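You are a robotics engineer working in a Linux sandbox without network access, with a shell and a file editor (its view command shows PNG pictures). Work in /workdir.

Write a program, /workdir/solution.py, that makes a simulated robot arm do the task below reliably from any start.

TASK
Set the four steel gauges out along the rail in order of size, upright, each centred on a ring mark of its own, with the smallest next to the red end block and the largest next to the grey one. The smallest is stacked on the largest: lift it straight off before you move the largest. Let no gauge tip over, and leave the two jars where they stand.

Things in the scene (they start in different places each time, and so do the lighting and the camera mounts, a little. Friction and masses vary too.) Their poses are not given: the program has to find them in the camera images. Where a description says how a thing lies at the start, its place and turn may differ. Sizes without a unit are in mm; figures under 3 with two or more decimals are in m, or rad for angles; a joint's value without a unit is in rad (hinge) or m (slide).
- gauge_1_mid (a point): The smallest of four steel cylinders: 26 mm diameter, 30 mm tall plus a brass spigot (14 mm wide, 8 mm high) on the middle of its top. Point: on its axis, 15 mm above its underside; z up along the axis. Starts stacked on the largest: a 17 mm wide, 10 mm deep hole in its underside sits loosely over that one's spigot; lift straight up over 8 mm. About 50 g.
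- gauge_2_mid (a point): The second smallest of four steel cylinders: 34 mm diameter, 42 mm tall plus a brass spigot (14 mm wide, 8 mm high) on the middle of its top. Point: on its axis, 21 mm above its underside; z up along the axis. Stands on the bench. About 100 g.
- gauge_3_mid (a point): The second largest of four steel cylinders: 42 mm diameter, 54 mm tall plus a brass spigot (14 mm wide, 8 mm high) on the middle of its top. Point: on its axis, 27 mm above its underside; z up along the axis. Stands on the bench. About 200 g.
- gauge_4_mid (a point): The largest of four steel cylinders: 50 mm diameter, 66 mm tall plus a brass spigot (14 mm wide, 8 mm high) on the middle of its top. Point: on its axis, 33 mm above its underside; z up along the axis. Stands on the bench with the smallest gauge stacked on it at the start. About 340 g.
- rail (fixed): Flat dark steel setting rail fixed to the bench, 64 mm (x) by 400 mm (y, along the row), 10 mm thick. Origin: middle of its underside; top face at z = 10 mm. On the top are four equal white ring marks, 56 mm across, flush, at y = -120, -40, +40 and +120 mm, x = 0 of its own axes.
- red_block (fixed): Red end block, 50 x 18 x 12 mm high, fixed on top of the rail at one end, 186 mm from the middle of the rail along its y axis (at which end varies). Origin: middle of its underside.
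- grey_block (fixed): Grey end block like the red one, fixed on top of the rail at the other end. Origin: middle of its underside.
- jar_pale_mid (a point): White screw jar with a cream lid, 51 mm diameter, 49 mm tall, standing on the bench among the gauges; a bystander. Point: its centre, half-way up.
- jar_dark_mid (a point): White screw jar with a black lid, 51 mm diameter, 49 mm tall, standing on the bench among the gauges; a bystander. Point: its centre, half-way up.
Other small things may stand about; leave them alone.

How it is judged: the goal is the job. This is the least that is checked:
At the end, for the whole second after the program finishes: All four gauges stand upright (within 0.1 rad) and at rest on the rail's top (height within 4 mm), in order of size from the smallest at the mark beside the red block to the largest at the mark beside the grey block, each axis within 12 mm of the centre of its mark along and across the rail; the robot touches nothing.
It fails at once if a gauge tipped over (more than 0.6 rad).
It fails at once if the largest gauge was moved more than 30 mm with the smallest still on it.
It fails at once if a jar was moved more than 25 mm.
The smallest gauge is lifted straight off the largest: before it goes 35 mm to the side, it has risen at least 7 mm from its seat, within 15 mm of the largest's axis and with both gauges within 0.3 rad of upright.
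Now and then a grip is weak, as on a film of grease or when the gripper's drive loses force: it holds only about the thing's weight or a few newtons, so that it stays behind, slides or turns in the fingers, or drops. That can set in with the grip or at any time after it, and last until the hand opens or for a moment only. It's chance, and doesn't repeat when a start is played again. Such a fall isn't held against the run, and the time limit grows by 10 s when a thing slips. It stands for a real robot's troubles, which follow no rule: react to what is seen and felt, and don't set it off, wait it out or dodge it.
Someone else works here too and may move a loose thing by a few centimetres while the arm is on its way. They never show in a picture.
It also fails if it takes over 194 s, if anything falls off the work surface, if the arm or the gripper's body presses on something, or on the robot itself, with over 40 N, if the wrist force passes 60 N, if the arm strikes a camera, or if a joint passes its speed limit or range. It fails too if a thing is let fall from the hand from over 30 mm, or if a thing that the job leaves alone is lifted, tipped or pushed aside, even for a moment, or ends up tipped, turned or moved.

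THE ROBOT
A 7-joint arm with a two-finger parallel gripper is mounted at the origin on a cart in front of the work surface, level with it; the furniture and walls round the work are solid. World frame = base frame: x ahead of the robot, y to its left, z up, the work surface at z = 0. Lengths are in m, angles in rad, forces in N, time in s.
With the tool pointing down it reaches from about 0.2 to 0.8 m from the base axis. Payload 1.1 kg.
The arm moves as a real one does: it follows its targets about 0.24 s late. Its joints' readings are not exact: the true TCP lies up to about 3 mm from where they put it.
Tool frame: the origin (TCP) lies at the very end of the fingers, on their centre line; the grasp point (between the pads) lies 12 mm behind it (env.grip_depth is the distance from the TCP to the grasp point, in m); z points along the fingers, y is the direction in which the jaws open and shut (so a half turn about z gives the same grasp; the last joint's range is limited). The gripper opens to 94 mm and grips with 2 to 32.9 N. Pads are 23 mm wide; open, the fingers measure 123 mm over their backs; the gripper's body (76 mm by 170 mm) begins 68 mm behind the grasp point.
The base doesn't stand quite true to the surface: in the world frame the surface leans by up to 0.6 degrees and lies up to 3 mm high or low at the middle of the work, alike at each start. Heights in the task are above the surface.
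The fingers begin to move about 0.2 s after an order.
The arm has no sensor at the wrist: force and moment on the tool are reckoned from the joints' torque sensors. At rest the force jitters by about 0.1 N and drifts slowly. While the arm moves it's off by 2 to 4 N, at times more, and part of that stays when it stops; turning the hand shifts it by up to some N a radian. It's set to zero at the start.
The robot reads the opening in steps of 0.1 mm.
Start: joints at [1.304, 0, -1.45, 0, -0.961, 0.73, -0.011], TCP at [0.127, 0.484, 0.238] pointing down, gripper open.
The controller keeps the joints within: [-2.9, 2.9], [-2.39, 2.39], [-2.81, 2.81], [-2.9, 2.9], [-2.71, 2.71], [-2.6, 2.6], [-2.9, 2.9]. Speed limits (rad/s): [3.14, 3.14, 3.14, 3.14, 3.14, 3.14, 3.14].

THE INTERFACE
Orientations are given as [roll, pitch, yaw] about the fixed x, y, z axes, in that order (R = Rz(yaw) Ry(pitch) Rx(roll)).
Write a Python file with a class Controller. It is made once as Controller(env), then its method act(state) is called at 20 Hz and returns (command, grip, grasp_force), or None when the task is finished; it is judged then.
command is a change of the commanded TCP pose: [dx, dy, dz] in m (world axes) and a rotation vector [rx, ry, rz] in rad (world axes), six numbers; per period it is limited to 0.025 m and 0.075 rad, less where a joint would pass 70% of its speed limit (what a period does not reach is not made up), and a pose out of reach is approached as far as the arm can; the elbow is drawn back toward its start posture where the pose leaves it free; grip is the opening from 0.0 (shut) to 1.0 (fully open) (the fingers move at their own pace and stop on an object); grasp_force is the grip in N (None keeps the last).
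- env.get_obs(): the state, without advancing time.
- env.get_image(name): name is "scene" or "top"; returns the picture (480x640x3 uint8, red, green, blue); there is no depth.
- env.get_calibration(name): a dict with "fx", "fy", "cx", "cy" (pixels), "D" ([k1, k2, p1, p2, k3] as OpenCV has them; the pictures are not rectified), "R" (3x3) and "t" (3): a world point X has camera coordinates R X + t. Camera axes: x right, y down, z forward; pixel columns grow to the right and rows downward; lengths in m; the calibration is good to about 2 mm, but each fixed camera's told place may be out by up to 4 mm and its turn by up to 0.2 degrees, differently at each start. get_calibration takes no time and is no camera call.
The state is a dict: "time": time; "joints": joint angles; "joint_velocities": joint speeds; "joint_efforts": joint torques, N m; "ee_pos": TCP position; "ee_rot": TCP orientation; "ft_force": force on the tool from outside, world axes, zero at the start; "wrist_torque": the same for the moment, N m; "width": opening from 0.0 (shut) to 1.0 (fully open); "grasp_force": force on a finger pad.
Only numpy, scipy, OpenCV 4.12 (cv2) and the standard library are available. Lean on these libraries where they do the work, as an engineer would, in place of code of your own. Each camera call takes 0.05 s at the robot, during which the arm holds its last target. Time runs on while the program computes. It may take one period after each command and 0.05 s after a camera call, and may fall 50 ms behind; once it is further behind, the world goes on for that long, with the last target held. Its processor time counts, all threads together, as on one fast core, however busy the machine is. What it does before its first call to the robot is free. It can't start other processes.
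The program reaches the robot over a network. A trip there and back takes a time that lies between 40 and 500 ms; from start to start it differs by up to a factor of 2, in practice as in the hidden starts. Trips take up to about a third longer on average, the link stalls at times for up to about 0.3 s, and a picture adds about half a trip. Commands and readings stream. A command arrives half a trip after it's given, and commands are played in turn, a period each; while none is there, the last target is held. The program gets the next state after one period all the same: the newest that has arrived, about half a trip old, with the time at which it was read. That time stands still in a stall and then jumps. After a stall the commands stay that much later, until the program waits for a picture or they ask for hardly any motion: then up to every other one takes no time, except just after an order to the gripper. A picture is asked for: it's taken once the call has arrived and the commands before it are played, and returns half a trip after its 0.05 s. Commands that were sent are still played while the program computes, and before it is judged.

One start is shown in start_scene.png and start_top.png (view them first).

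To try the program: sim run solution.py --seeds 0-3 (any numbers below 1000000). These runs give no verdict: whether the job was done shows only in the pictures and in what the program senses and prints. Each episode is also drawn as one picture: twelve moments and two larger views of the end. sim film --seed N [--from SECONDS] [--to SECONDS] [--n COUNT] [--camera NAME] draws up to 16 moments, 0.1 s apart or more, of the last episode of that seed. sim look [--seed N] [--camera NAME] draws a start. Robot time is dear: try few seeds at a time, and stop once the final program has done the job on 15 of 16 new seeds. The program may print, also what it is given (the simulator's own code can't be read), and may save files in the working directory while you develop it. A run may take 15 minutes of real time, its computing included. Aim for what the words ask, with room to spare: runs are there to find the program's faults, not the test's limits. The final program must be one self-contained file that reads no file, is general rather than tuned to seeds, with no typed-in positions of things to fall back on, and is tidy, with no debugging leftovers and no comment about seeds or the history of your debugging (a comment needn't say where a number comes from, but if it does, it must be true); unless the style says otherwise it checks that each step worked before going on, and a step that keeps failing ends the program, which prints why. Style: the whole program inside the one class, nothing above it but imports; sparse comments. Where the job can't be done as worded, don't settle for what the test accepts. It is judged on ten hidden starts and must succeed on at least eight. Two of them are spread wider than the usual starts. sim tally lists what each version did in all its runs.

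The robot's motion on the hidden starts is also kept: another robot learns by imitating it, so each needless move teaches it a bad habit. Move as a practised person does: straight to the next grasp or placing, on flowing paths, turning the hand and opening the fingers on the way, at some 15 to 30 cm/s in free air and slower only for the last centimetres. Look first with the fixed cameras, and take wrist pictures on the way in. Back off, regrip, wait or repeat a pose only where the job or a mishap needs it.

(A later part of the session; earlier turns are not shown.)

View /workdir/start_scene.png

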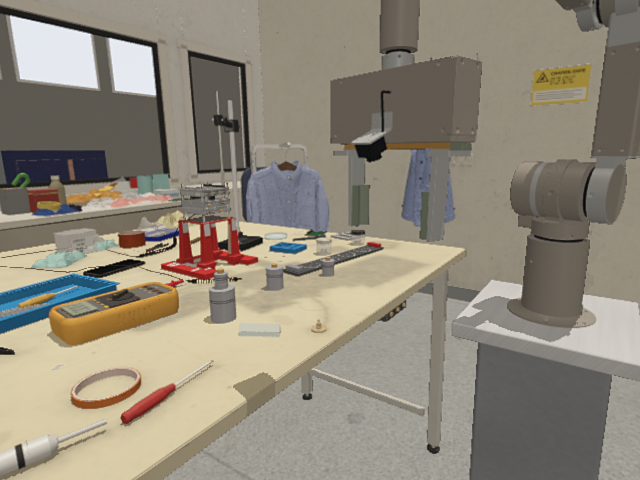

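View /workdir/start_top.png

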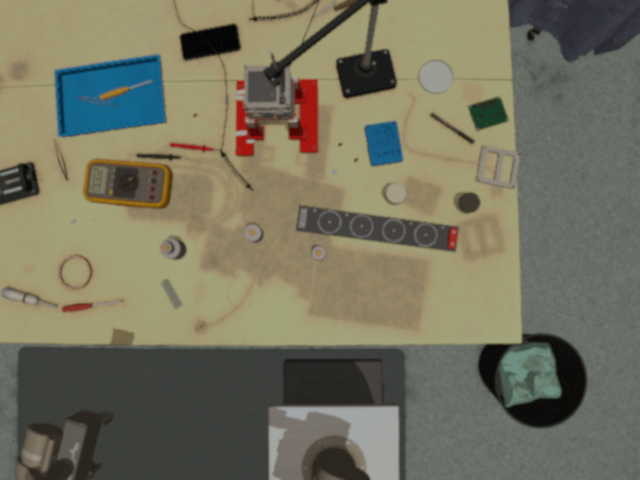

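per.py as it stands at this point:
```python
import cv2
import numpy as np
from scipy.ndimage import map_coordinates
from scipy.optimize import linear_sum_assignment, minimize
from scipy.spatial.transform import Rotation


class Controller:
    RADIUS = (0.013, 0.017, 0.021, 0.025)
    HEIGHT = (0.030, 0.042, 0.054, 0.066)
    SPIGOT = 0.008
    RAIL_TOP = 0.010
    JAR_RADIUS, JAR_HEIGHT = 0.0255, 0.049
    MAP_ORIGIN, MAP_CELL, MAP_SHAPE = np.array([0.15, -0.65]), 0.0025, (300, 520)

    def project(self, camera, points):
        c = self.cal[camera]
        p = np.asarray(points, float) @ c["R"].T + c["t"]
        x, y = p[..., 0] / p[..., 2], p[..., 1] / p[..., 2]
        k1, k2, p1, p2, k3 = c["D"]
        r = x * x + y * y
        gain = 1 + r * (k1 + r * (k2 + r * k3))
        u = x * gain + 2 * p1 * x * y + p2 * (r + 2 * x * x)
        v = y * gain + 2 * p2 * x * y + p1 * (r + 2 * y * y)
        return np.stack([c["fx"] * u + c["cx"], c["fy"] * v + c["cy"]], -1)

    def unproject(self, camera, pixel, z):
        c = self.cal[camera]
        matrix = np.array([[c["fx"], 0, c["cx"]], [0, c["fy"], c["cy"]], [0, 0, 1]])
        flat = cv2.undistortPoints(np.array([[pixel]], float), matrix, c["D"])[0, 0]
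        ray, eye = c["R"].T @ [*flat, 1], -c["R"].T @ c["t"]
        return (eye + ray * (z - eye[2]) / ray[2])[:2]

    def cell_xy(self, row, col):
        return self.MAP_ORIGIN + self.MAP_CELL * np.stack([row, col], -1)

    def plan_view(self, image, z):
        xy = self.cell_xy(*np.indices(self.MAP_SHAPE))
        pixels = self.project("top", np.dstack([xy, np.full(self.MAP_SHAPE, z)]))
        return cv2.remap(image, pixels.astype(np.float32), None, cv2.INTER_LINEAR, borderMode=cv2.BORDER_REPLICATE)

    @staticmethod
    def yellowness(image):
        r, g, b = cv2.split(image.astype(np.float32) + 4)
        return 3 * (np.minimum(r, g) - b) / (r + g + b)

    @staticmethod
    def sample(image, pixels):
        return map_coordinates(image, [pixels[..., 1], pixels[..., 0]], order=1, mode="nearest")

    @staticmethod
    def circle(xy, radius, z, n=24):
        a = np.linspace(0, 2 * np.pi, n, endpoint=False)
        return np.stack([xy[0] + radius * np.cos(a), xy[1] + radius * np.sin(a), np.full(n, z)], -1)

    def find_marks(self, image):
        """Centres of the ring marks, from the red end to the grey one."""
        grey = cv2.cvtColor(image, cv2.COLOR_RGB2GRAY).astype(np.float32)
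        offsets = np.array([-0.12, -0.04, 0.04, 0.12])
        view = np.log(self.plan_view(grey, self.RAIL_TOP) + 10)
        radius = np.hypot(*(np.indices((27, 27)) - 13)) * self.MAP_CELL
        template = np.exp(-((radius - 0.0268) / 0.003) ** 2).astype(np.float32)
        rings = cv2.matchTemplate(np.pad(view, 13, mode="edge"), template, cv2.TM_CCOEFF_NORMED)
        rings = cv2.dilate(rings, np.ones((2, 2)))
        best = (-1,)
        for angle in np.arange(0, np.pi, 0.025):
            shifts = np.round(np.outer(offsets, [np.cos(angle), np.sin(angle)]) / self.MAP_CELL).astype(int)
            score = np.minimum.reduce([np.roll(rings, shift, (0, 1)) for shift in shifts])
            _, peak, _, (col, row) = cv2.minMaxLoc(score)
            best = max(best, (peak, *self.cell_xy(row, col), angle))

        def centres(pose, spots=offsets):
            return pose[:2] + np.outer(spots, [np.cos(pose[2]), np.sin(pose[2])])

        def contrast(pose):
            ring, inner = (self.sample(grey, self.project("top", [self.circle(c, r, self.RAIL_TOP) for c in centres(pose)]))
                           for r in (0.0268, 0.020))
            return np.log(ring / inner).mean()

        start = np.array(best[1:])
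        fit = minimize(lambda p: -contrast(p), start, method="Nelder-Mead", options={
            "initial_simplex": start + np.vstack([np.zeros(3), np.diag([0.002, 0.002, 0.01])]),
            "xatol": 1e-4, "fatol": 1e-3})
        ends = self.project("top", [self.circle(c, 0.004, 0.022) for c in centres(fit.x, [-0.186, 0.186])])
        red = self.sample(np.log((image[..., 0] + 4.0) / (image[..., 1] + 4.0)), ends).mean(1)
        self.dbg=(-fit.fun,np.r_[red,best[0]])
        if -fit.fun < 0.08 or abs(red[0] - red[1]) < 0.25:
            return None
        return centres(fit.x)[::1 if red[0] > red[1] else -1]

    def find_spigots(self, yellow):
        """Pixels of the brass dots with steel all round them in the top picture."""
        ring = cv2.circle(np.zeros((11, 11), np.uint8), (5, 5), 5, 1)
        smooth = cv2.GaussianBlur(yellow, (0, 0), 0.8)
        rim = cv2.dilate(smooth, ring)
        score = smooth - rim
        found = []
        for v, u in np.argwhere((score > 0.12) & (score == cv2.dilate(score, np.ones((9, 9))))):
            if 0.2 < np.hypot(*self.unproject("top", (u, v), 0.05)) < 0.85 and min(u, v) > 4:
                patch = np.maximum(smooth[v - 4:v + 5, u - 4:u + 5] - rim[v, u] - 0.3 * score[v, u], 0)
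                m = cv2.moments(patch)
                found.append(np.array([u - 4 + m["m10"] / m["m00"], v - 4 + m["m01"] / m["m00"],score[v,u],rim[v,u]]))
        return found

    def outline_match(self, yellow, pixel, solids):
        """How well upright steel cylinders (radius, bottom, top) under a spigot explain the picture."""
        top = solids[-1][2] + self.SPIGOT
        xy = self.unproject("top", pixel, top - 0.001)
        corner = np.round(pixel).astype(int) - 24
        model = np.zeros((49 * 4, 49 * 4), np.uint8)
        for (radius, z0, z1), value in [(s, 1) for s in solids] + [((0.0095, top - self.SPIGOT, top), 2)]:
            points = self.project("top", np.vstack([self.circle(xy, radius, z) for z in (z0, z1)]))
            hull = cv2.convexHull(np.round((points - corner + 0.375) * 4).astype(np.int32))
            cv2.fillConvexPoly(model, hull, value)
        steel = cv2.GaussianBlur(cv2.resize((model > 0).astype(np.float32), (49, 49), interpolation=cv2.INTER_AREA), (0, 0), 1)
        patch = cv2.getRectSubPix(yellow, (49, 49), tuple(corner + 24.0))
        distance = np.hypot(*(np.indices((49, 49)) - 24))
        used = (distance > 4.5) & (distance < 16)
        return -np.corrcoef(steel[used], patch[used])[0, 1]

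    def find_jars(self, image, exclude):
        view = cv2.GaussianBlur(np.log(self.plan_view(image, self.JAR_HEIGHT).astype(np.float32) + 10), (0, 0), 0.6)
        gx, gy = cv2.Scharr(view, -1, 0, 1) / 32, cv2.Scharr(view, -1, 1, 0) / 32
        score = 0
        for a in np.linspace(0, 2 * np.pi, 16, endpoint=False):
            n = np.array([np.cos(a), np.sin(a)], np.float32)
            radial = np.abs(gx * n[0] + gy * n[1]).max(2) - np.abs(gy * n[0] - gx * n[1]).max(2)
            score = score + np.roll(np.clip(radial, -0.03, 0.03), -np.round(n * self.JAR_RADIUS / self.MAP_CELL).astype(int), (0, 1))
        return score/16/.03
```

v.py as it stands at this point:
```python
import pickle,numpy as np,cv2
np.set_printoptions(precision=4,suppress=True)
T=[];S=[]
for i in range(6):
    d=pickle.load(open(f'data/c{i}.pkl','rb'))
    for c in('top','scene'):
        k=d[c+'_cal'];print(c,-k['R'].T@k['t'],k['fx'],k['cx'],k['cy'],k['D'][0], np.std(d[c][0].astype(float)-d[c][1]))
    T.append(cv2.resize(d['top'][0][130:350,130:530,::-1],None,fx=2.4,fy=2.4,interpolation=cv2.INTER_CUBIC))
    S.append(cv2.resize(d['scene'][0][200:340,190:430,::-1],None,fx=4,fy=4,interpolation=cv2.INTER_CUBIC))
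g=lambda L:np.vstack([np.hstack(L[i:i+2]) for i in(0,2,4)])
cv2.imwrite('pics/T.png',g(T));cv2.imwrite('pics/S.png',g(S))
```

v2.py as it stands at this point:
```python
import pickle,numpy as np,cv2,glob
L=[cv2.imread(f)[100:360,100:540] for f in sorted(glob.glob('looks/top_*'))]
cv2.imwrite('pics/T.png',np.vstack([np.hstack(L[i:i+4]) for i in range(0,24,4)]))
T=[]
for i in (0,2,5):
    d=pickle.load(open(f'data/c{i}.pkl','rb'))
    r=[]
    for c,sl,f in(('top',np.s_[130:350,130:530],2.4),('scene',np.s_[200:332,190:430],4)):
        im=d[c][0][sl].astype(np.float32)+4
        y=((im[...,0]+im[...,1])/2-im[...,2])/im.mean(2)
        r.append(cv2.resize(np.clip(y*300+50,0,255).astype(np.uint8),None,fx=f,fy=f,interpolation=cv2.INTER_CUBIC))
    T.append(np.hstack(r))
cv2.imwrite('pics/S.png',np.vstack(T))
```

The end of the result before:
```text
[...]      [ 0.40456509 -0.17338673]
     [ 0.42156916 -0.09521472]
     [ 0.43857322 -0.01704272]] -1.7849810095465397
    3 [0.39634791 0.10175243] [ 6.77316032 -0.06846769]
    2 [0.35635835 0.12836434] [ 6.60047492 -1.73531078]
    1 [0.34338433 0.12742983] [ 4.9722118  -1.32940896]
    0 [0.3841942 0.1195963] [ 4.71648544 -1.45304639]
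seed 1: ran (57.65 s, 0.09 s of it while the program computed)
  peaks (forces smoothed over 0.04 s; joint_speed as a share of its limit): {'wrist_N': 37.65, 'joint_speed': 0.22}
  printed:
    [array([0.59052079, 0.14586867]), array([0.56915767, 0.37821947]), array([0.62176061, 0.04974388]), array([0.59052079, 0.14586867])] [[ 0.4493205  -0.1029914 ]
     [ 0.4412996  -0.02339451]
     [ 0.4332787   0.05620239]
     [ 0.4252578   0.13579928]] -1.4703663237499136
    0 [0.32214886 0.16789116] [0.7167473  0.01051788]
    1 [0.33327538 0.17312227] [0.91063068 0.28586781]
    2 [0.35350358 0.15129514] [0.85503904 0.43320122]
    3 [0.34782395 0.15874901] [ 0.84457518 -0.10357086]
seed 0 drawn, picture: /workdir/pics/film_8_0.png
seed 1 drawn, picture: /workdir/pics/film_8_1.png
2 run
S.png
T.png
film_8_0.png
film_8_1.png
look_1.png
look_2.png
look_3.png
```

```bash
cd /workdir; cat > v4.py <<'E'
import pickle,numpy as np,cv2,sys
from per import Controller
np.set_printoptions(precision=1,suppress=True,linewidth=200)
rows=[]
for e in(0,1):
    d=pickle.load(open(f'data/e{e}.pkl','rb'));c=Controller();c.cal=d['cal']
    r={'top':[],'scene':[],'pl':[]}
    for cam,im,o,tag in d['pics']:
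        if tag[:2] in('go','ca'):
            p=c.project(cam,o['ee_pos']+[0,0,.1 if cam=='top' else .02]);w=160 if cam=='top' else 120
            r[cam if tag[0]=='g' else 'pl'].append(cv2.resize(cv2.getRectSubPix(im[...,::-1].copy(),(w,w*2//3),tuple(p.round())),(480,320),interpolation=cv2.INTER_CUBIC))
    rows+=[np.hstack(v) for v in r.values()]
cv2.imwrite('pics/T.png',np.vstack(rows))
d=pickle.load(open(f'data/e0.pkl','rb'))
for s in d['log']:
    if s['tag'] in('down0','close0','lift0','touch0','open0','touch3') : print(s['tag'],'%.2f'%s['time'],(s['ee_pos']-s['cmd'][:3])*1000,'%.1f'%(s['cmd'][2]*1000),s['ft_force'],'%.1f %.1f'%(s['width']*94,s['grasp_force']))
E
python3 v4.py
```

View /workdir/pics/T.png

View /workdir/pics/film_8_0.png

```text
Traceback (most recent call last):
  File "/workdir/v4.py", line 6, in <module>
    d=pickle.load(open(f'data/e{e}.pkl','rb'));c=Controller();c.cal=d['cal']
                  ~~~~^^^^^^^^^^^^^^^^^^^^^^^
FileNotFoundError: [Errno 2] No such file or directory: 'data/e1.pkl'
```

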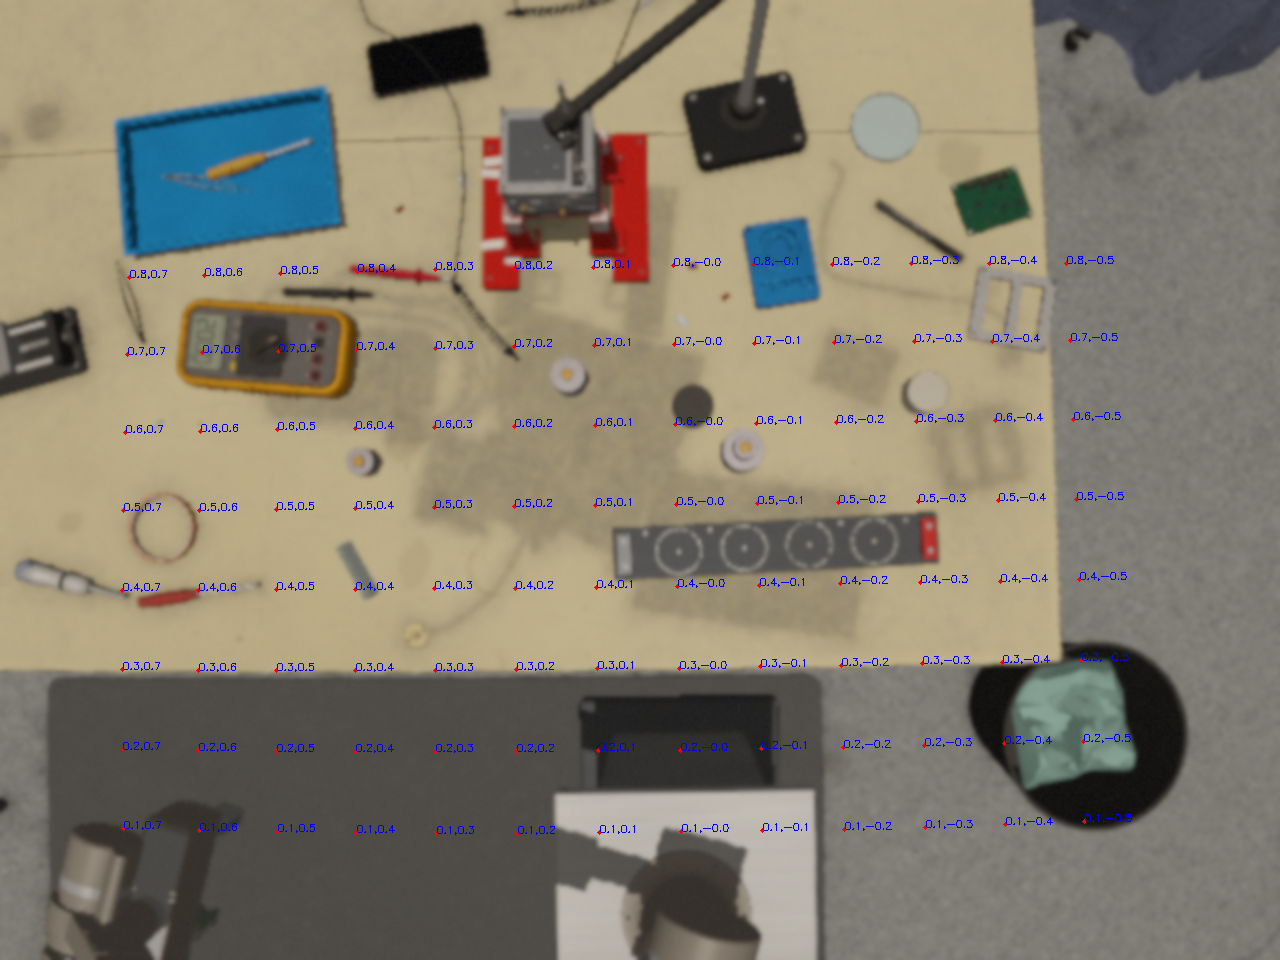

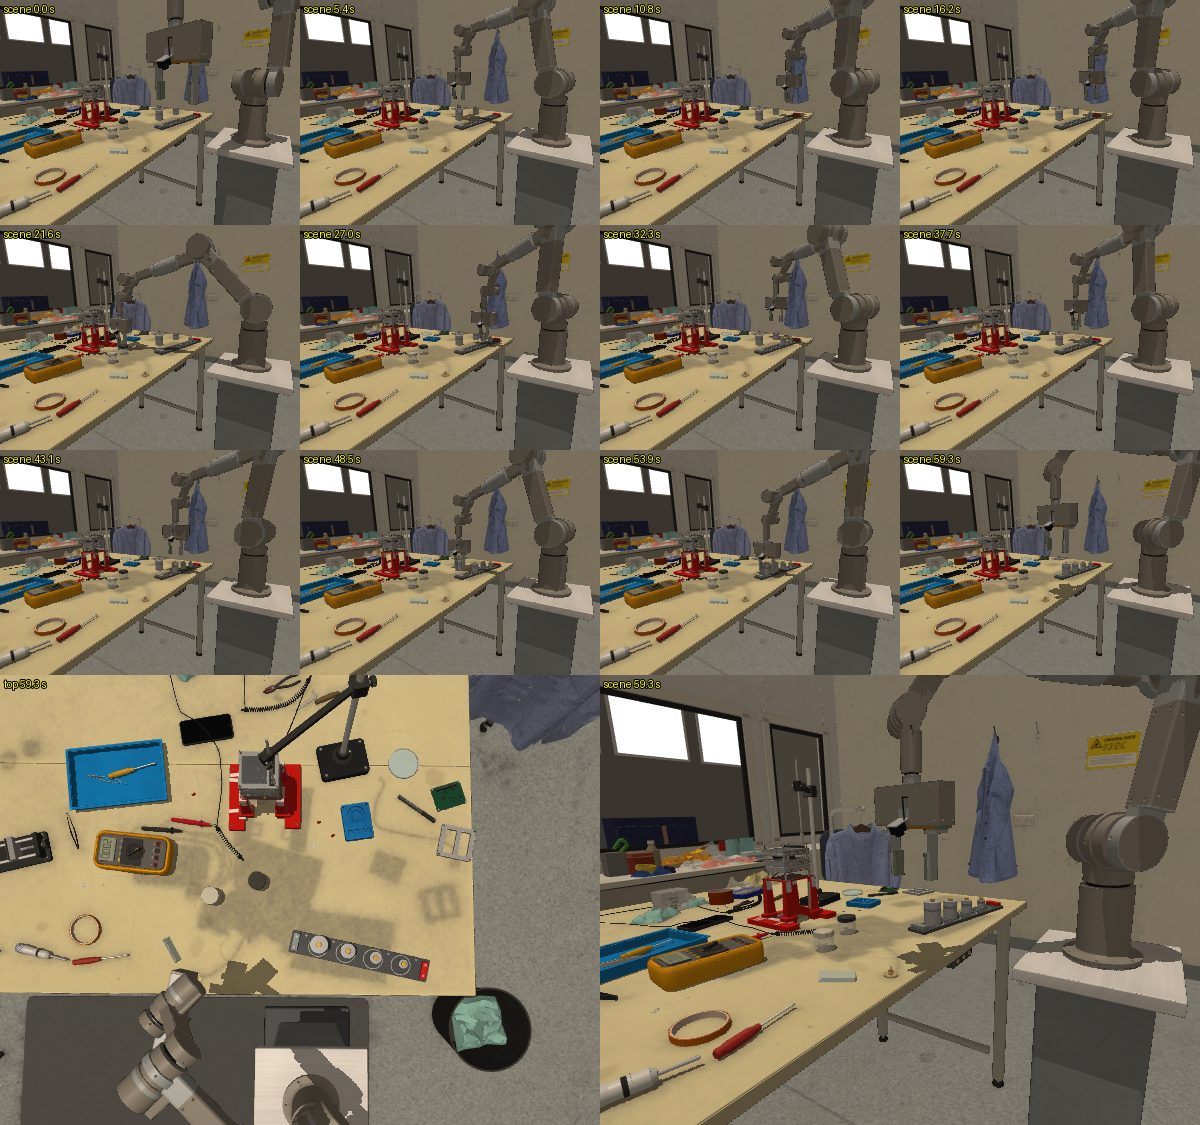

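```bash
cd /workdir; sed -i 's/for e in(0,1)/for e in(0,)/' v4.py; python3 v4.py
```

View /workdir/pics/T.png

```text
down0 5.89 [2.6 0.  6. ] 125.4 [-0.3  0.7 -0.9] 61.0 0.0
down0 6.65 [0.2 0.4 3.3] 123.6 [-0.1  1.3 -1.4] 61.0 0.0
down0 6.70 [0.2 0.4 6.1] 120.8 [-0.1  1.5 -1.4] 61.0 0.0
down0 6.75 [0.2 0.4 9.6] 117.2 [-0.1  1.5 -1.3] 61.0 0.0
down0 6.80 [ 0.2  0.4 13.8] 113.0 [-0.2  1.5 -1.3] 61.0 0.0
down0 6.84 [ 0.2  0.4 18.4] 108.4 [-0.3  1.5 -1.5] 61.0 0.0
down0 6.89 [ 0.2  0.4 23.3] 103.5 [-0.2  1.6 -1.2] 61.0 0.0
down0 6.94 [ 0.2  0.4 28.2] 98.5 [-0.3  1.5 -1.1] 61.0 0.0
down0 7.00 [ 0.1  0.5 32.5] 93.6 [-1.   1.5 -1.5] 61.0 0.0
down0 7.04 [ 0.3  0.4 36.3] 89.0 [-0.8  0.8 -1.3] 61.0 0.0
down0 7.09 [ 0.5  0.4 38.8] 84.8 [-1.4  1.6 -0.8] 61.0 0.0
down0 7.14 [ 0.5  0.4 40. ] 81.2 [-1.4  2.  -0. ] 61.0 0.0
down0 7.20 [ 0.5  0.4 39.2] 78.4 [-0.2  2.5 -0.5] 61.0 0.0
down0 7.24 [ 0.4  0.4 37.9] 76.6 [ 0.7  1.6 -1.8] 61.0 0.0
down0 7.29 [ 0.3  0.4 34.4] 76.0 [-0.6 -0.2 -1.1] 61.0 0.0
down0 7.35 [ 0.2  0.4 29.2] 76.0 [-0.7 -0.5 -0.8] 61.0 0.0
down0 7.40 [ 0.1  0.5 24.7] 76.0 [-0.4 -0.4 -0.5] 61.0 0.0
down0 7.45 [ 0.1  0.5 20.2] 76.0 [ 0.2 -1.3 -2.1] 61.0 0.0
down0 7.49 [-0.   0.5 16.6] 76.0 [ 0.1  0.7 -0.4] 61.0 0.0
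down0 7.55 [-0.1  0.5 12.1] 76.0 [ 0.2  1.8 -0.6] 61.0 0.0
down0 7.60 [-0.2  0.5  8.9] 76.0 [ 0.9  1.4 -1.2] 61.0 0.0
close0 7.64 [-0.2  0.5  6.7] 76.0 [ 0.6  1.8 -1.3] 61.0 0.0
close0 7.68 [-0.2  0.5  5. ] 76.0 [ 0.2  1.7 -1. ] 61.0 0.0
close0 7.75 [-0.1  0.5  3.3] 76.0 [ 0.6  1.8 -1.5] 61.0 0.0
close0 7.80 [0.  0.5 2.5] 76.0 [ 0.5  2.1 -1.4] 61.0 0.0
close0 7.84 [0.1 0.5 2.1] 76.0 [ 0.5  1.8 -0.9] 61.0 0.0
close0 7.89 [0.2 0.4 1.8] 76.0 [ 0.7  1.7 -0.8] 61.0 0.0
close0 7.95 [0.3 0.4 1.6] 76.0 [ 0.6  1.6 -0.9] 61.0 0.0
close0 7.99 [0.3 0.4 1.4] 76.0 [ 0.6  1.4 -0.9] 61.0 0.0
close0 8.04 [0.3 0.4 1.3] 76.0 [ 0.8  1.7 -0.7] 61.0 0.0
close0 8.09 [0.3 0.4 1.2] 76.0 [ 0.8  1.9 -0.7] 57.6 0.0
close0 8.14 [0.3 0.4 1.1] 76.0 [ 0.8  1.8 -0.6] 49.8 0.0
close0 8.20 [0.3 0.4 1. ] 76.0 [ 0.8  1.6 -0.6] 38.9 0.0
close0 8.25 [0.2 0.4 1. ] 76.0 [-0.5  1.7 -0. ] 28.9 0.1
close0 8.30 [0.3 0.4 1. ] 76.0 [0.6 1.5 1.5] 24.4 15.0
close0 8.35 [0.2 0.4 1. ] 76.0 [0.  1.3 1. ] 24.4 15.0
close0 8.39 [0.2 0.4 1. ] 76.0 [-0.   1.3  1.1] 24.4 15.0
close0 8.45 [0.2 0.4 1. ] 76.0 [0.  1.4 1.1] 24.4 15.0
close0 8.50 [0.2 0.4 1. ] 76.0 [0.1 1.4 1.1] 24.4 15.0
close0 8.54 [0.2 0.4 1. ] 76.0 [0.1 1.3 1.1] 24.4 15.0
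close0 8.60 [0.2 0.4 1. ] 76.0 [0.  1.3 1.1] 24.4 15.0
close0 8.64 [0.2 0.4 1. ] 76.0 [-0.1  1.3  1.1] 24.4 15.0
close0 8.70 [0.3 0.4 1. ] 76.0 [-0.5  1.4  1.3] 24.4 15.0
close0 8.74 [0.3 0.4 1. ] 76.0 [-0.6  1.4  1.3] 24.4 15.0
close0 8.80 [0.3 0.4 1. ] 76.0 [-0.5  1.4  1.3] 24.4 15.0
close0 8.85 [0.3 0.4 1. ] 76.0 [-0.5  1.4  1.3] 24.4 15.0
lift0 8.89 [ 0.3  0.4 -0.5] 77.5 [-0.6  1.5  1.4] 24.4 15.0
lift0 8.95 [ 0.3  0.4 -4.3] 81.3 [-0.6  1.5  1.4] 24.4 15.0
lift0 9.00 [ 0.3  0.4 -9.8] 86.8 [-1.   1.4  1.6] 24.4 15.0
lift0 9.04 [  0.3   0.4 -16. ] 93.0 [-1.4  1.3  1.5] 24.4 15.0
lift0 9.09 [  0.3   0.4 -22.3] 99.2 [-1.4  1.3  1.5] 24.4 15.0
lift0 9.15 [  0.3   0.4 -27.7] 104.7 [-1.4  1.3  1.4] 24.4 15.0
lift0 9.20 [  0.3   0.4 -31.6] 108.5 [-1.4  1.3  1.4] 24.4 15.0
lift0 9.25 [  0.3   0.4 -33. ] 110.0 [-1.4  1.3  1.5] 24.4 15.0
touch0 11.69 [-0.3  0.8  7. ] 34.0 [-0.7  0.3 -0.7] 24.4 15.0
touch0 12.12 [0.3 0.3 3.3] 33.0 [ 0.8  0.3 -1.5] 24.4 15.0
touch0 12.17 [0.3 0.4 4.2] 32.0 [ 0.7  0.2 -1.7] 24.4 15.0
touch0 12.22 [0.3 0.4 5.1] 31.0 [ 0.6  0.4 -1.8] 24.4 15.0
touch0 12.27 [0.3 0.4 6. ] 30.0 [ 0.3  0.5 -1.7] 24.4 15.0
touch0 12.32 [0.2 0.4 7. ] 29.0 [ 0.4  0.7 -1.7] 24.4 15.0
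touch0 12.38 [0.2 0.4 7.9] 28.0 [ 0.2  0.7 -1.2] 24.4 15.0
touch0 12.42 [0.3 0.4 8.7] 27.0 [-0.1  0.5 -1.7] 24.4 15.0
touch0 12.47 [0.3 0.4 9.3] 26.0 [ 0.4  0.7 -1.6] 24.4 15.0
touch0 12.53 [0.3 0.4 9.6] 25.0 [ 0.8  0.7 -1.5] 24.4 15.0
touch0 12.57 [ 0.3  0.4 10. ] 24.0 [ 0.8  1.  -1.3] 24.4 15.0
touch0 12.62 [ 0.2  0.4 10. ] 23.0 [ 0.4  1.  -1.6] 24.4 15.0
touch0 12.68 [ 0.2  0.4 10. ] 22.0 [ 0.3  0.9 -1.5] 24.4 15.0
touch0 12.72 [ 0.2  0.5 10.2] 21.0 [ 0.4  1.2 -1.4] 24.4 15.0
touch0 12.78 [ 0.1  0.5 10.1] 20.0 [ 0.8  2.  -1.2] 24.4 15.0
touch0 12.82 [ 0.1  0.5 10.2] 19.0 [ 1.1  1.4 -1. ] 24.4 15.0
touch0 12.88 [ 0.1  0.5 10.2] 18.0 [ 0.5  0.7 -0.8] 24.4 15.0
touch0 12.92 [ 0.1  0.5 10.4] 17.0 [ 0.1  0.2 -0.7] 24.4 15.0
touch0 12.97 [ 0.2  0.5 10.3] 16.0 [ 0.8 -0.2 -0.6] 24.4 15.0
touch0 13.02 [ 0.2  0.5 10.5] 15.0 [ 0.8 -0.2 -0.8] 24.4 15.0
touch0 13.07 [ 0.2  0.5 10.6] 14.0 [ 1.   0.3 -0.1] 24.4 15.0
touch0 13.12 [ 0.2  0.4 10.4] 13.0 [ 0.2  0.4 -0.1] 24.4 15.0
touch0 13.18 [ 0.2  0.4 10.4] 12.0 [-0.1  0.7 -0.3] 24.4 15.0
touch0 13.22 [ 0.2  0.4 10.4] 11.0 [ 0.  -0.1 -0.5] 24.4 15.0
touch0 13.27 [0.2 0.4 9.6] 11.0 [-0.7 -0.7 -1.2] 24.4 15.0
touch0 13.32 [0.1 0.4 8.5] 11.0 [-3.4 -0.6  8.4] 24.4 15.0
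touch0 13.38 [0.3 0.3 8.4] 11.0 [-4.4  0.9 15.3] 24.4 15.0
touch0 13.43 [0.6 0.2 8.4] 11.0 [-5.2  1.8 17.7] 24.4 15.0
touch0 13.47 [ 0.8 -0.   8.4] 11.0 [-6.5  2.4 22.8] 24.4 15.0
touch0 13.53 [ 1.3 -0.3  8.3] 11.0 [-7.1  3.2 28.7] 24.4 15.0
touch0 13.57 [ 1.5 -0.5  8.1] 11.0 [-7.3  2.7 30.1] 24.4 15.0
touch0 13.62 [ 1.7 -0.6  7.8] 11.0 [-7.4  2.1 29.4] 24.4 15.0
touch0 13.67 [ 2.1 -0.9  7.6] 11.0 [-7.   2.4 28.3] 24.4 15.0
touch0 13.72 [ 2.3 -1.   7.3] 11.0 [-6.9  2.4 30.6] 24.4 15.0
open0 13.78 [ 2.4 -1.1  7.1] 11.0 [-6.6  2.3 29. ] 24.4 15.0
open0 13.82 [ 2.5 -1.2  7. ] 11.0 [-6.5  2.2 29.3] 24.4 15.0
open0 13.88 [ 2.5 -1.2  7. ] 11.0 [-7.5  3.  31. ] 24.4 15.0
open0 13.93 [ 2.5 -1.2  7. ] 11.0 [-7.5  2.9 31.2] 24.4 15.0
open0 13.97 [ 2.5 -1.2  7. ] 11.0 [-7.5  2.9 31.1] 24.4 15.0
open0 14.01 [ 2.5 -1.2  7. ] 11.0 [-7.5  3.  31.1] 24.4 15.0
open0 14.07 [ 2.5 -1.2  7. ] 11.0 [-7.5  3.  31.1] 24.4 15.0
open0 14.12 [ 2.5 -1.2  7. ] 11.0 [-7.5  2.9 31.1] 24.4 15.0
open0 14.18 [ 2.5 -1.2  7. ] 11.0 [-7.5  3.  31.1] 24.4 15.0
open0 14.21 [ 3.1 -1.5  5.7] 11.0 [-2.   0.4 -2. ] 26.8 0.0
open0 14.28 [ 1.7 -0.6  2.5] 11.0 [-1.7  0.3 -0.9] 37.1 0.0
open0 14.32 [0.8 0.1 1.2] 11.0 [-1.5  0.2 -0.6] 44.4 0.0
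open0 14.38 [0.2 0.4 0.5] 11.0 [-1.3  0.1 -0.8] 49.1 0.0
open0 14.43 [0.1 0.5 0.3] 11.0 [-1.1 -0.4 -0.6] 50.3 0.0
open0 14.47 [0.1 0.5 0.3] 11.0 [-1.  -0.4 -0.5] 50.7 0.0
touch3 50.69 [-0.5  0.1  6.9] 44.0 [-0.2  0.  -4.1] 48.5 15.0
touch3 51.16 [0.3 0.6 3.2] 43.0 [-1.7 -0.5 -4.4] 48.5 15.0
touch3 51.21 [0.3 0.6 4.1] 42.0 [-1.6 -0.4 -4.2] 48.5 15.0
touch3 51.27 [0.3 0.6 5. ] 41.0 [-1.6 -0.1 -4.3] 48.5 15.0
touch3 51.31 [0.2 0.6 6. ] 40.0 [-1.6  0.  -4.4] 48.5 15.0
touch3 51.37 [0.2 0.6 6.9] 39.0 [-1.4 -0.  -4.5] 48.5 15.0
touch3 51.41 [0.2 0.6 7.9] 38.0 [-1.5  0.1 -4.5] 48.5 15.0
touch3 51.46 [0.3 0.6 8.7] 37.0 [-1.6  0.2 -4.4] 48.5 15.0
touch3 51.52 [0.3 0.6 9.3] 36.0 [-0.9  0.8 -4.1] 48.5 15.0
touch3 51.56 [0.3 0.6 9.8] 35.0 [-0.7  0.5 -3.7] 48.5 15.0
touch3 51.61 [ 0.3  0.6 10.1] 34.0 [-0.2  0.5 -3.4] 48.5 15.0
touch3 51.67 [ 0.2  0.6 10.1] 33.0 [-0.4  0.1 -4.3] 48.5 15.0
touch3 51.72 [ 0.2  0.6 10.2] 32.0 [-0.8 -0.7 -4.5] 48.5 15.0
touch3 51.76 [ 0.1  0.6 10.4] 31.0 [-0.1 -0.6 -4. ] 48.5 15.0
touch3 51.81 [ 0.1  0.6 10.4] 30.0 [ 0.2 -0.5 -4.1] 48.5 15.0
touch3 51.87 [ 0.1  0.6 10.3] 29.0 [-0.3 -0.1 -4.6] 48.5 15.0
touch3 51.92 [ 0.1  0.6 10.3] 28.0 [-1.3 -0.7 -4.7] 48.5 15.0
touch3 51.97 [ 0.1  0.6 10.4] 27.0 [-1.5 -0.4 -5. ] 48.5 15.0
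touch3 52.01 [ 0.1  0.6 10.5] 26.0 [-1.4 -0.8 -4.5] 48.5 15.0
touch3 52.07 [ 0.1  0.6 10.4] 25.0 [-1.2 -0.6 -5.7] 48.5 15.0
touch3 52.12 [ 0.1  0.6 10.4] 24.0 [-1.9 -0.9 -6. ] 48.5 15.0
touch3 52.17 [ 0.2  0.6 10.4] 23.0 [-1.8 -1.  -6. ] 48.5 15.0
touch3 52.22 [ 0.2  0.6 10.4] 22.0 [-0.8 -0.7 -6.3] 48.5 15.0
touch3 52.27 [ 0.2  0.6 10.4] 21.0 [-0.9 -0.7 -6.9] 48.5 15.0
touch3 52.32 [0.2 0.6 9.4] 21.0 [-1.1 -0.8 -5.5] 48.5 15.0
touch3 52.36 [0.2 0.6 9.3] 21.0 [-4.1 -0.2 10.1] 48.5 15.0
touch3 52.42 [0.3 0.6 9.3] 21.0 [-5.1 -0.3 12.8] 48.5 15.0
touch3 52.46 [0.6 0.6 9.3] 21.0 [-5.4 -0.6 17.6] 48.5 15.0
touch3 52.51 [0.9 0.6 9.2] 21.0 [-6.1 -0.5 24.2] 48.5 15.0
touch3 52.56 [1.3 0.6 9.2] 21.0 [-7.5 -0.2 28.7] 48.5 15.0
touch3 52.62 [2.3 0.5 8.9] 21.0 [-5.9 -0.6 26.8] 48.5 15.0
touch3 52.66 [2.7 0.5 8.7] 21.0 [-6.9 -0.3 28.6] 48.5 15.0
touch3 52.72 [3.1 0.5 8.3] 21.0 [-6.1 -0.1 25.9] 48.5 15.0
touch3 52.77 [3.3 0.5 8.1] 21.0 [-5.7 -0.  26.9] 48.5 15.0
```

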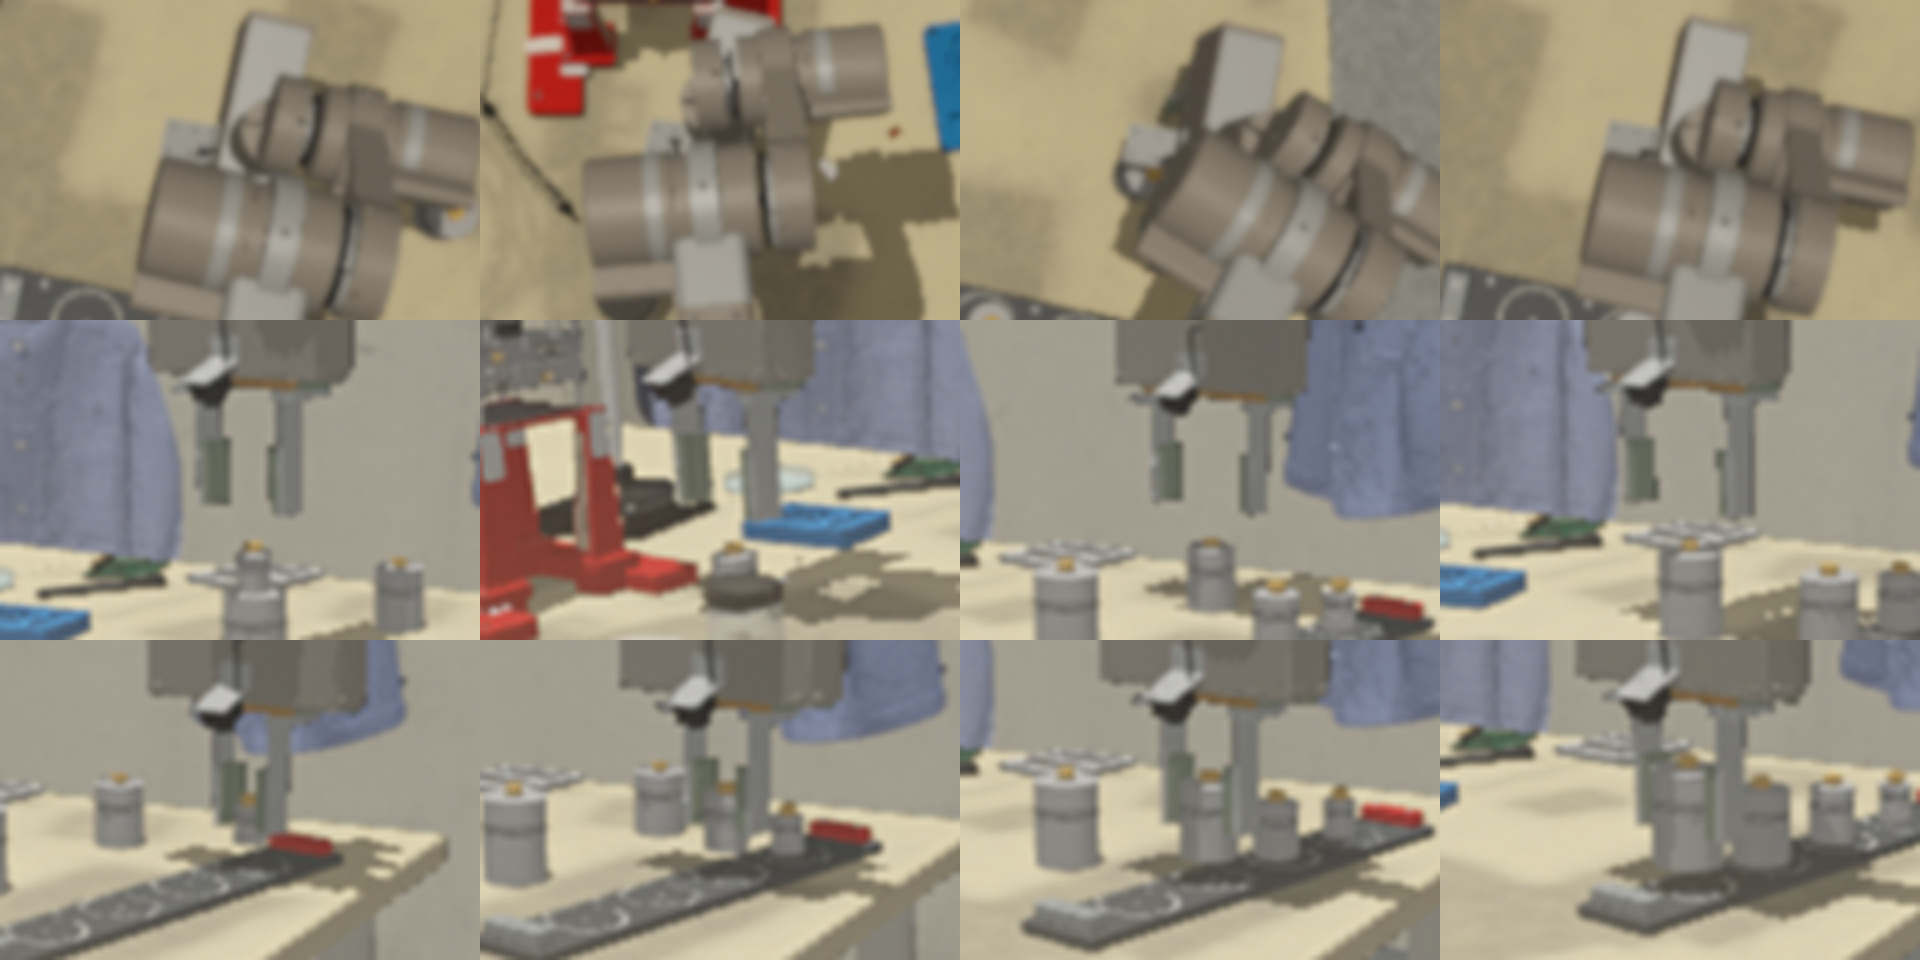

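```bash
cd /workdir; python3 - <<'E'
s=open('per.py').read()
s=s[:s.index("    def find_jars")]+'''    def find_jars(self, image, exclude):
        """Centres of the dark and the pale lid, None for one that is not in view."""
        view = np.log(self.plan_view(image[..., 2].astype(np.float32), self.JAR_HEIGHT) + 10)
        view = cv2.GaussianBlur(view, (0, 0), 0.7)
        spokes = self.circle((0, 0), 1 / self.MAP_CELL, 0, 16)[:, :2]
        inner, outer = (np.array([np.roll(view, np.round(s * r).astype(int), (0, 1)) for s in spokes])
                        for r in (0.020, 0.031))
        uneven = np.abs(inner - view).mean(0)
        xy = self.cell_xy(*np.indices(self.MAP_SHAPE))
        allowed = np.linalg.norm(xy, axis=-1) < 0.82
        for centre in exclude:
            allowed &= np.linalg.norm(xy - centre, axis=-1) > 0.04
        jars = []
        for step in (outer - inner, inner - outer):
            score = (np.partition(step, 2, 0)[2] - 2 * uneven) * allowed
            _, peak, _, (col, row) = cv2.minMaxLoc(score)
            jars.append((peak, np.sort(score[np.linalg.norm(xy-xy[row,col],axis=-1)>.04])[-1],*xy[row, col]))
        return jars

    def side_spigot(self, yellow, point, reach):
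        """Pixel offset from where `point` should show in the scene picture to the brass spot near it."""
        pixel = self.project("scene", point)
        u, v = np.round(pixel).astype(int)
        patch = yellow[v - 14:v + 15, u - 14:u + 15]
        smooth = cv2.GaussianBlur(patch, (0, 0), 0.8)
        near = np.hypot(*(np.indices(patch.shape) - 14)) <= reach
        _, peak, _, (col, row) = cv2.minMaxLoc(smooth, near.astype(np.uint8))
        steel = smooth[row + 2:row + 8, col].min()
        level = peak - 0.3 * (peak - steel)
        labels = cv2.connectedComponents((patch > level).astype(np.uint8), connectivity=4)[1]
        m = cv2.moments(np.minimum(patch - level, 0.6 * (peak - level)) * (labels == max(labels[row, col], 1)).astype(np.float32))
        return np.array([u - 14 + m["m10"] / m["m00"], v - 14 + m["m01"] / m["m00"]]) - pixel, peak - steel, m['m00']

    def finger_shift(self, before, image, state):
        change = np.abs(np.log(image.astype(np.float32) + 10) - np.log(before.astype(np.float32) + 10)).max(2)
        change = np.minimum(change / 0.12, 1)
        turn = Rotation.from_euler("xyz", state["ee_rot"])
        gap = state["width"] * 0.047
        corner = np.round(self.project("scene", state["ee_pos"])).astype(int) - [50, 80]
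        mask = np.zeros((400, 400), np.uint8)
        for side in (-1, 1):
            box = [[x, side * y, z] for x in (-0.0115, 0.0115) for y in (gap, gap + 0.0145) for z in (0, -0.05)]
            points = self.project("scene", state["ee_pos"] + turn.apply(box))
            cv2.fillConvexPoly(mask, cv2.convexHull(np.round((points - corner + 0.375) * 4).astype(np.int32)), 1)
        mask = mask.astype(np.float32)
        kernel = cv2.GaussianBlur(mask, (0, 0), 2) - cv2.GaussianBlur(mask, (0, 0), 8)
        kernel[:int(np.flatnonzero(mask.any(1))[0]) + 12] = 0
        patch = cv2.getRectSubPix(change, (112, 112), tuple(corner + 49.5))
        patch = cv2.resize(patch, None, fx=4, fy=4)
        score = cv2.matchTemplate(patch, kernel, cv2.TM_CCORR) / kernel.clip(0).sum()
        _, peak, _, at = cv2.minMaxLoc(score)
        self.vis=(patch,mask,at)
        return (np.array(at) - 24) / 4, peak
'''
open('per.py','w').write(s)
E
cat > t2.py <<'E'
import pickle,glob,cv2,numpy as np,time
from per import Controller
from scipy.optimize import linear_sum_assignment
np.set_printoptions(precision=2,suppress=True,linewidth=200)
D=[pickle.load(open(f'data/c{i}.pkl','rb')) for i in range(6)]
L=[(d['top'][0],d['top_cal']) for d in D]+[(cv2.imread(f)[...,::-1].copy(),D[0]['top_cal']) for f in sorted(glob.glob('looks/top_*'))]
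kinds=[[(.025,0,.066),(.013,.066,.096)],[(.017,0,.042)],[(.021,0,.054)]]
def loc(c,im):
    Y=c.yellowness(im);sp=c.find_spigots(Y)
    _,a=linear_sum_assignment([[-c.outline_match(Y,s[:2],k) for s in sp] for k in kinds])
    return [np.r_[c.unproject('top',sp[j][:2],k[-1][2]+.007),k[-1][2]+.005] for j,k in zip(a,kinds)]
J=[]
for i,(im,cal) in enumerate(L):
    c=Controller();c.cal={'top':cal};at=loc(c,im);t=time.process_time()
    J.append(np.ravel(c.find_jars(im,[a[:2] for a in at])));t=time.process_time()-t
J=np.array(J);print(t,J.min(0),J.max(0));print(J[np.argsort(J[:,4]-J[:,5])[:5]])
for d in D:
    c=Controller();c.cal={k:d[k+'_cal'] for k in('top','scene')}
    print(*[np.hstack(c.side_spigot(c.yellowness(d['scene'][0]),p,5)) for p in loc(c,d['top'][0])])
d=pickle.load(open('data/e0.pkl','rb'));c.cal=d['cal'];at=loc(c,d['pics'][0][1]);at.append(at[0]-[0,0,.03]);V=[]
for cam,im,o,tag in d['pics']:
    if cam=='scene':
        print(tag,*[np.hstack(c.side_spigot(c.yellowness(im),p,5)) for p in at])
        if tag[:2]=='go':
            print('   fingers',c.finger_shift(d['pics'][1][1],im,o));p,m,a=c.vis
            v=cv2.cvtColor((p*255).astype(np.uint8),cv2.COLOR_GRAY2BGR);cv2.drawContours(v,cv2.findContours(m.astype(np.uint8),0,1)[0],-1,(0,0,255),offset=a);V.append(v)
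cv2.imwrite('pics/T.png',np.hstack(V))
for i in range(4):
    z0=[s for s in d['log'] if s['tag']=='close%d'%i][-1]['ee_pos'];z1=[s for s in d['log'] if s['tag']in('touch%d'%i) and s['tag'] and s['ft_force'][2]>5][0]['ee_pos']
    print(z0*1000,z1*1000,(z1[2]-z0[2]-.01+(.066 if i==0 else 0))*1000)
E
python3 t2.py
```

View /workdir/pics/T.png

```text
0.0557677709999993 [ 0.07 -0.    0.56 -0.33  0.   -0.    0.17 -0.42] [0.57 0.14 0.69 0.35 0.2  0.12 0.7  0.63]
[[ 0.54 -0.    0.65 -0.08  0.    0.    0.68 -0.  ]
 [ 0.2  -0.    0.6   0.34  0.02  0.02  0.65 -0.3 ]
 [ 0.4  -0.    0.64  0.12  0.03  0.02  0.68 -0.14]
 [ 0.3  -0.    0.58  0.31  0.02  0.01  0.59 -0.15]
 [ 0.2  -0.    0.57 -0.33  0.03  0.02  0.61 -0.16]]
[2.67 1.09 0.28 0.4 ] [2.71 0.38 0.3  0.47] [2.42 1.6  0.26 0.29]
[-0.05  0.8   0.36  0.63] [0.31 0.16 0.36 1.3 ] [-0.12  0.7   0.34  0.51]
[0.5  2.23 0.32 0.32] [0.77 2.43 0.38 1.07] [0.79 1.93 0.36 0.64]
[-1.09 -0.67  0.36  0.52] [-2.54 -0.41  0.44  1.6 ] [-1.59 -1.    0.37  0.5 ]
[-1.59 -0.73  0.34  0.55] [-1.63 -1.64  0.38  1.14] [-1.49 -0.88  0.31  0.34]
[-2.23 -0.81  0.45  0.94] [-1.85 -0.42  0.43  0.71] [-1.98 -0.54  0.37  0.38]
 [2.67 1.09 0.28 0.4 ] [2.69 0.39 0.29 0.47] [2.43 1.6  0.26 0.29] [-3.64 -4.07  0.04  3.33]
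go0 [2.67 1.09 0.28 0.4 ] [2.71 0.4  0.29 0.47] [2.47 1.61 0.25 0.28] [-3.62 -4.09  0.02  1.98]
   fingers (array([2.5, 0.5]), 0.4730479419231415)
carry0 [ 1.17 -3.81  0.    0.  ] [2.69 0.39 0.29 0.47] [2.47 1.61 0.26 0.29] [2.64 0.87 0.29 0.42]
go1 [-0.82 -3.63  0.07  7.61] [2.61 0.63 0.3  0.53] [2.4  1.59 0.26 0.3 ] [2.66 0.87 0.3  0.43]
   fingers (array([2., 0.]), 0.7454465627670288)
carry1 [-1.25 -1.88  0.03  1.85] [-0.81  0.07  0.03  2.19] [2.41 1.6  0.26 0.3 ] [2.66 0.86 0.3  0.42]
go2 [-0.87 -3.63  0.06  6.16] [0.97 1.12 0.01 0.05] [2.5  1.64 0.25 0.27] [2.63 0.85 0.29 0.42]
   fingers (array([2.25, 0.5 ]), 0.8118662238121033)
carry2 [-1.1  -2.85  0.03  2.28] [-0.77  0.12  0.05  3.62] [ 1.59 -1.14  0.06  2.69] [2.69 0.87 0.3  0.43]
go3 [-1.66 -2.07  0.04  2.6 ] [-0.69  0.11  0.04  2.92] [-1.63  9.81  0.    0.19] [2.55 1.13 0.29 0.45]
   fingers (array([2.5, 0.5]), 0.7522802948951721)
carry3 [-4.34  1.16  0.06  2.95] [-0.67  0.19  0.06  5.24] [ 4.44 10.02  0.    0.06] [-5.13  7.29  0.    0.07]
up3 [-1.03 -1.78  0.06  6.31] [-0.69  0.07  0.04  3.09] [-3.21  7.55  0.    0.17] [-7.14  6.51  0.    0.06]
[ 552.46 -112.82   76.97] [ 387.7  -251.12   19.5 ] -1.4698720188989767
[704.47  78.7   16.  ] [ 404.79 -173.3    23.59] -2.414649302095366
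[ 527.65 -303.31   18.96] [421.75 -95.05  28.78] -0.1782535589911604
[ 552.82 -113.16   20.92] [438.81 -16.41  30.33] -0.5872380434123661
```

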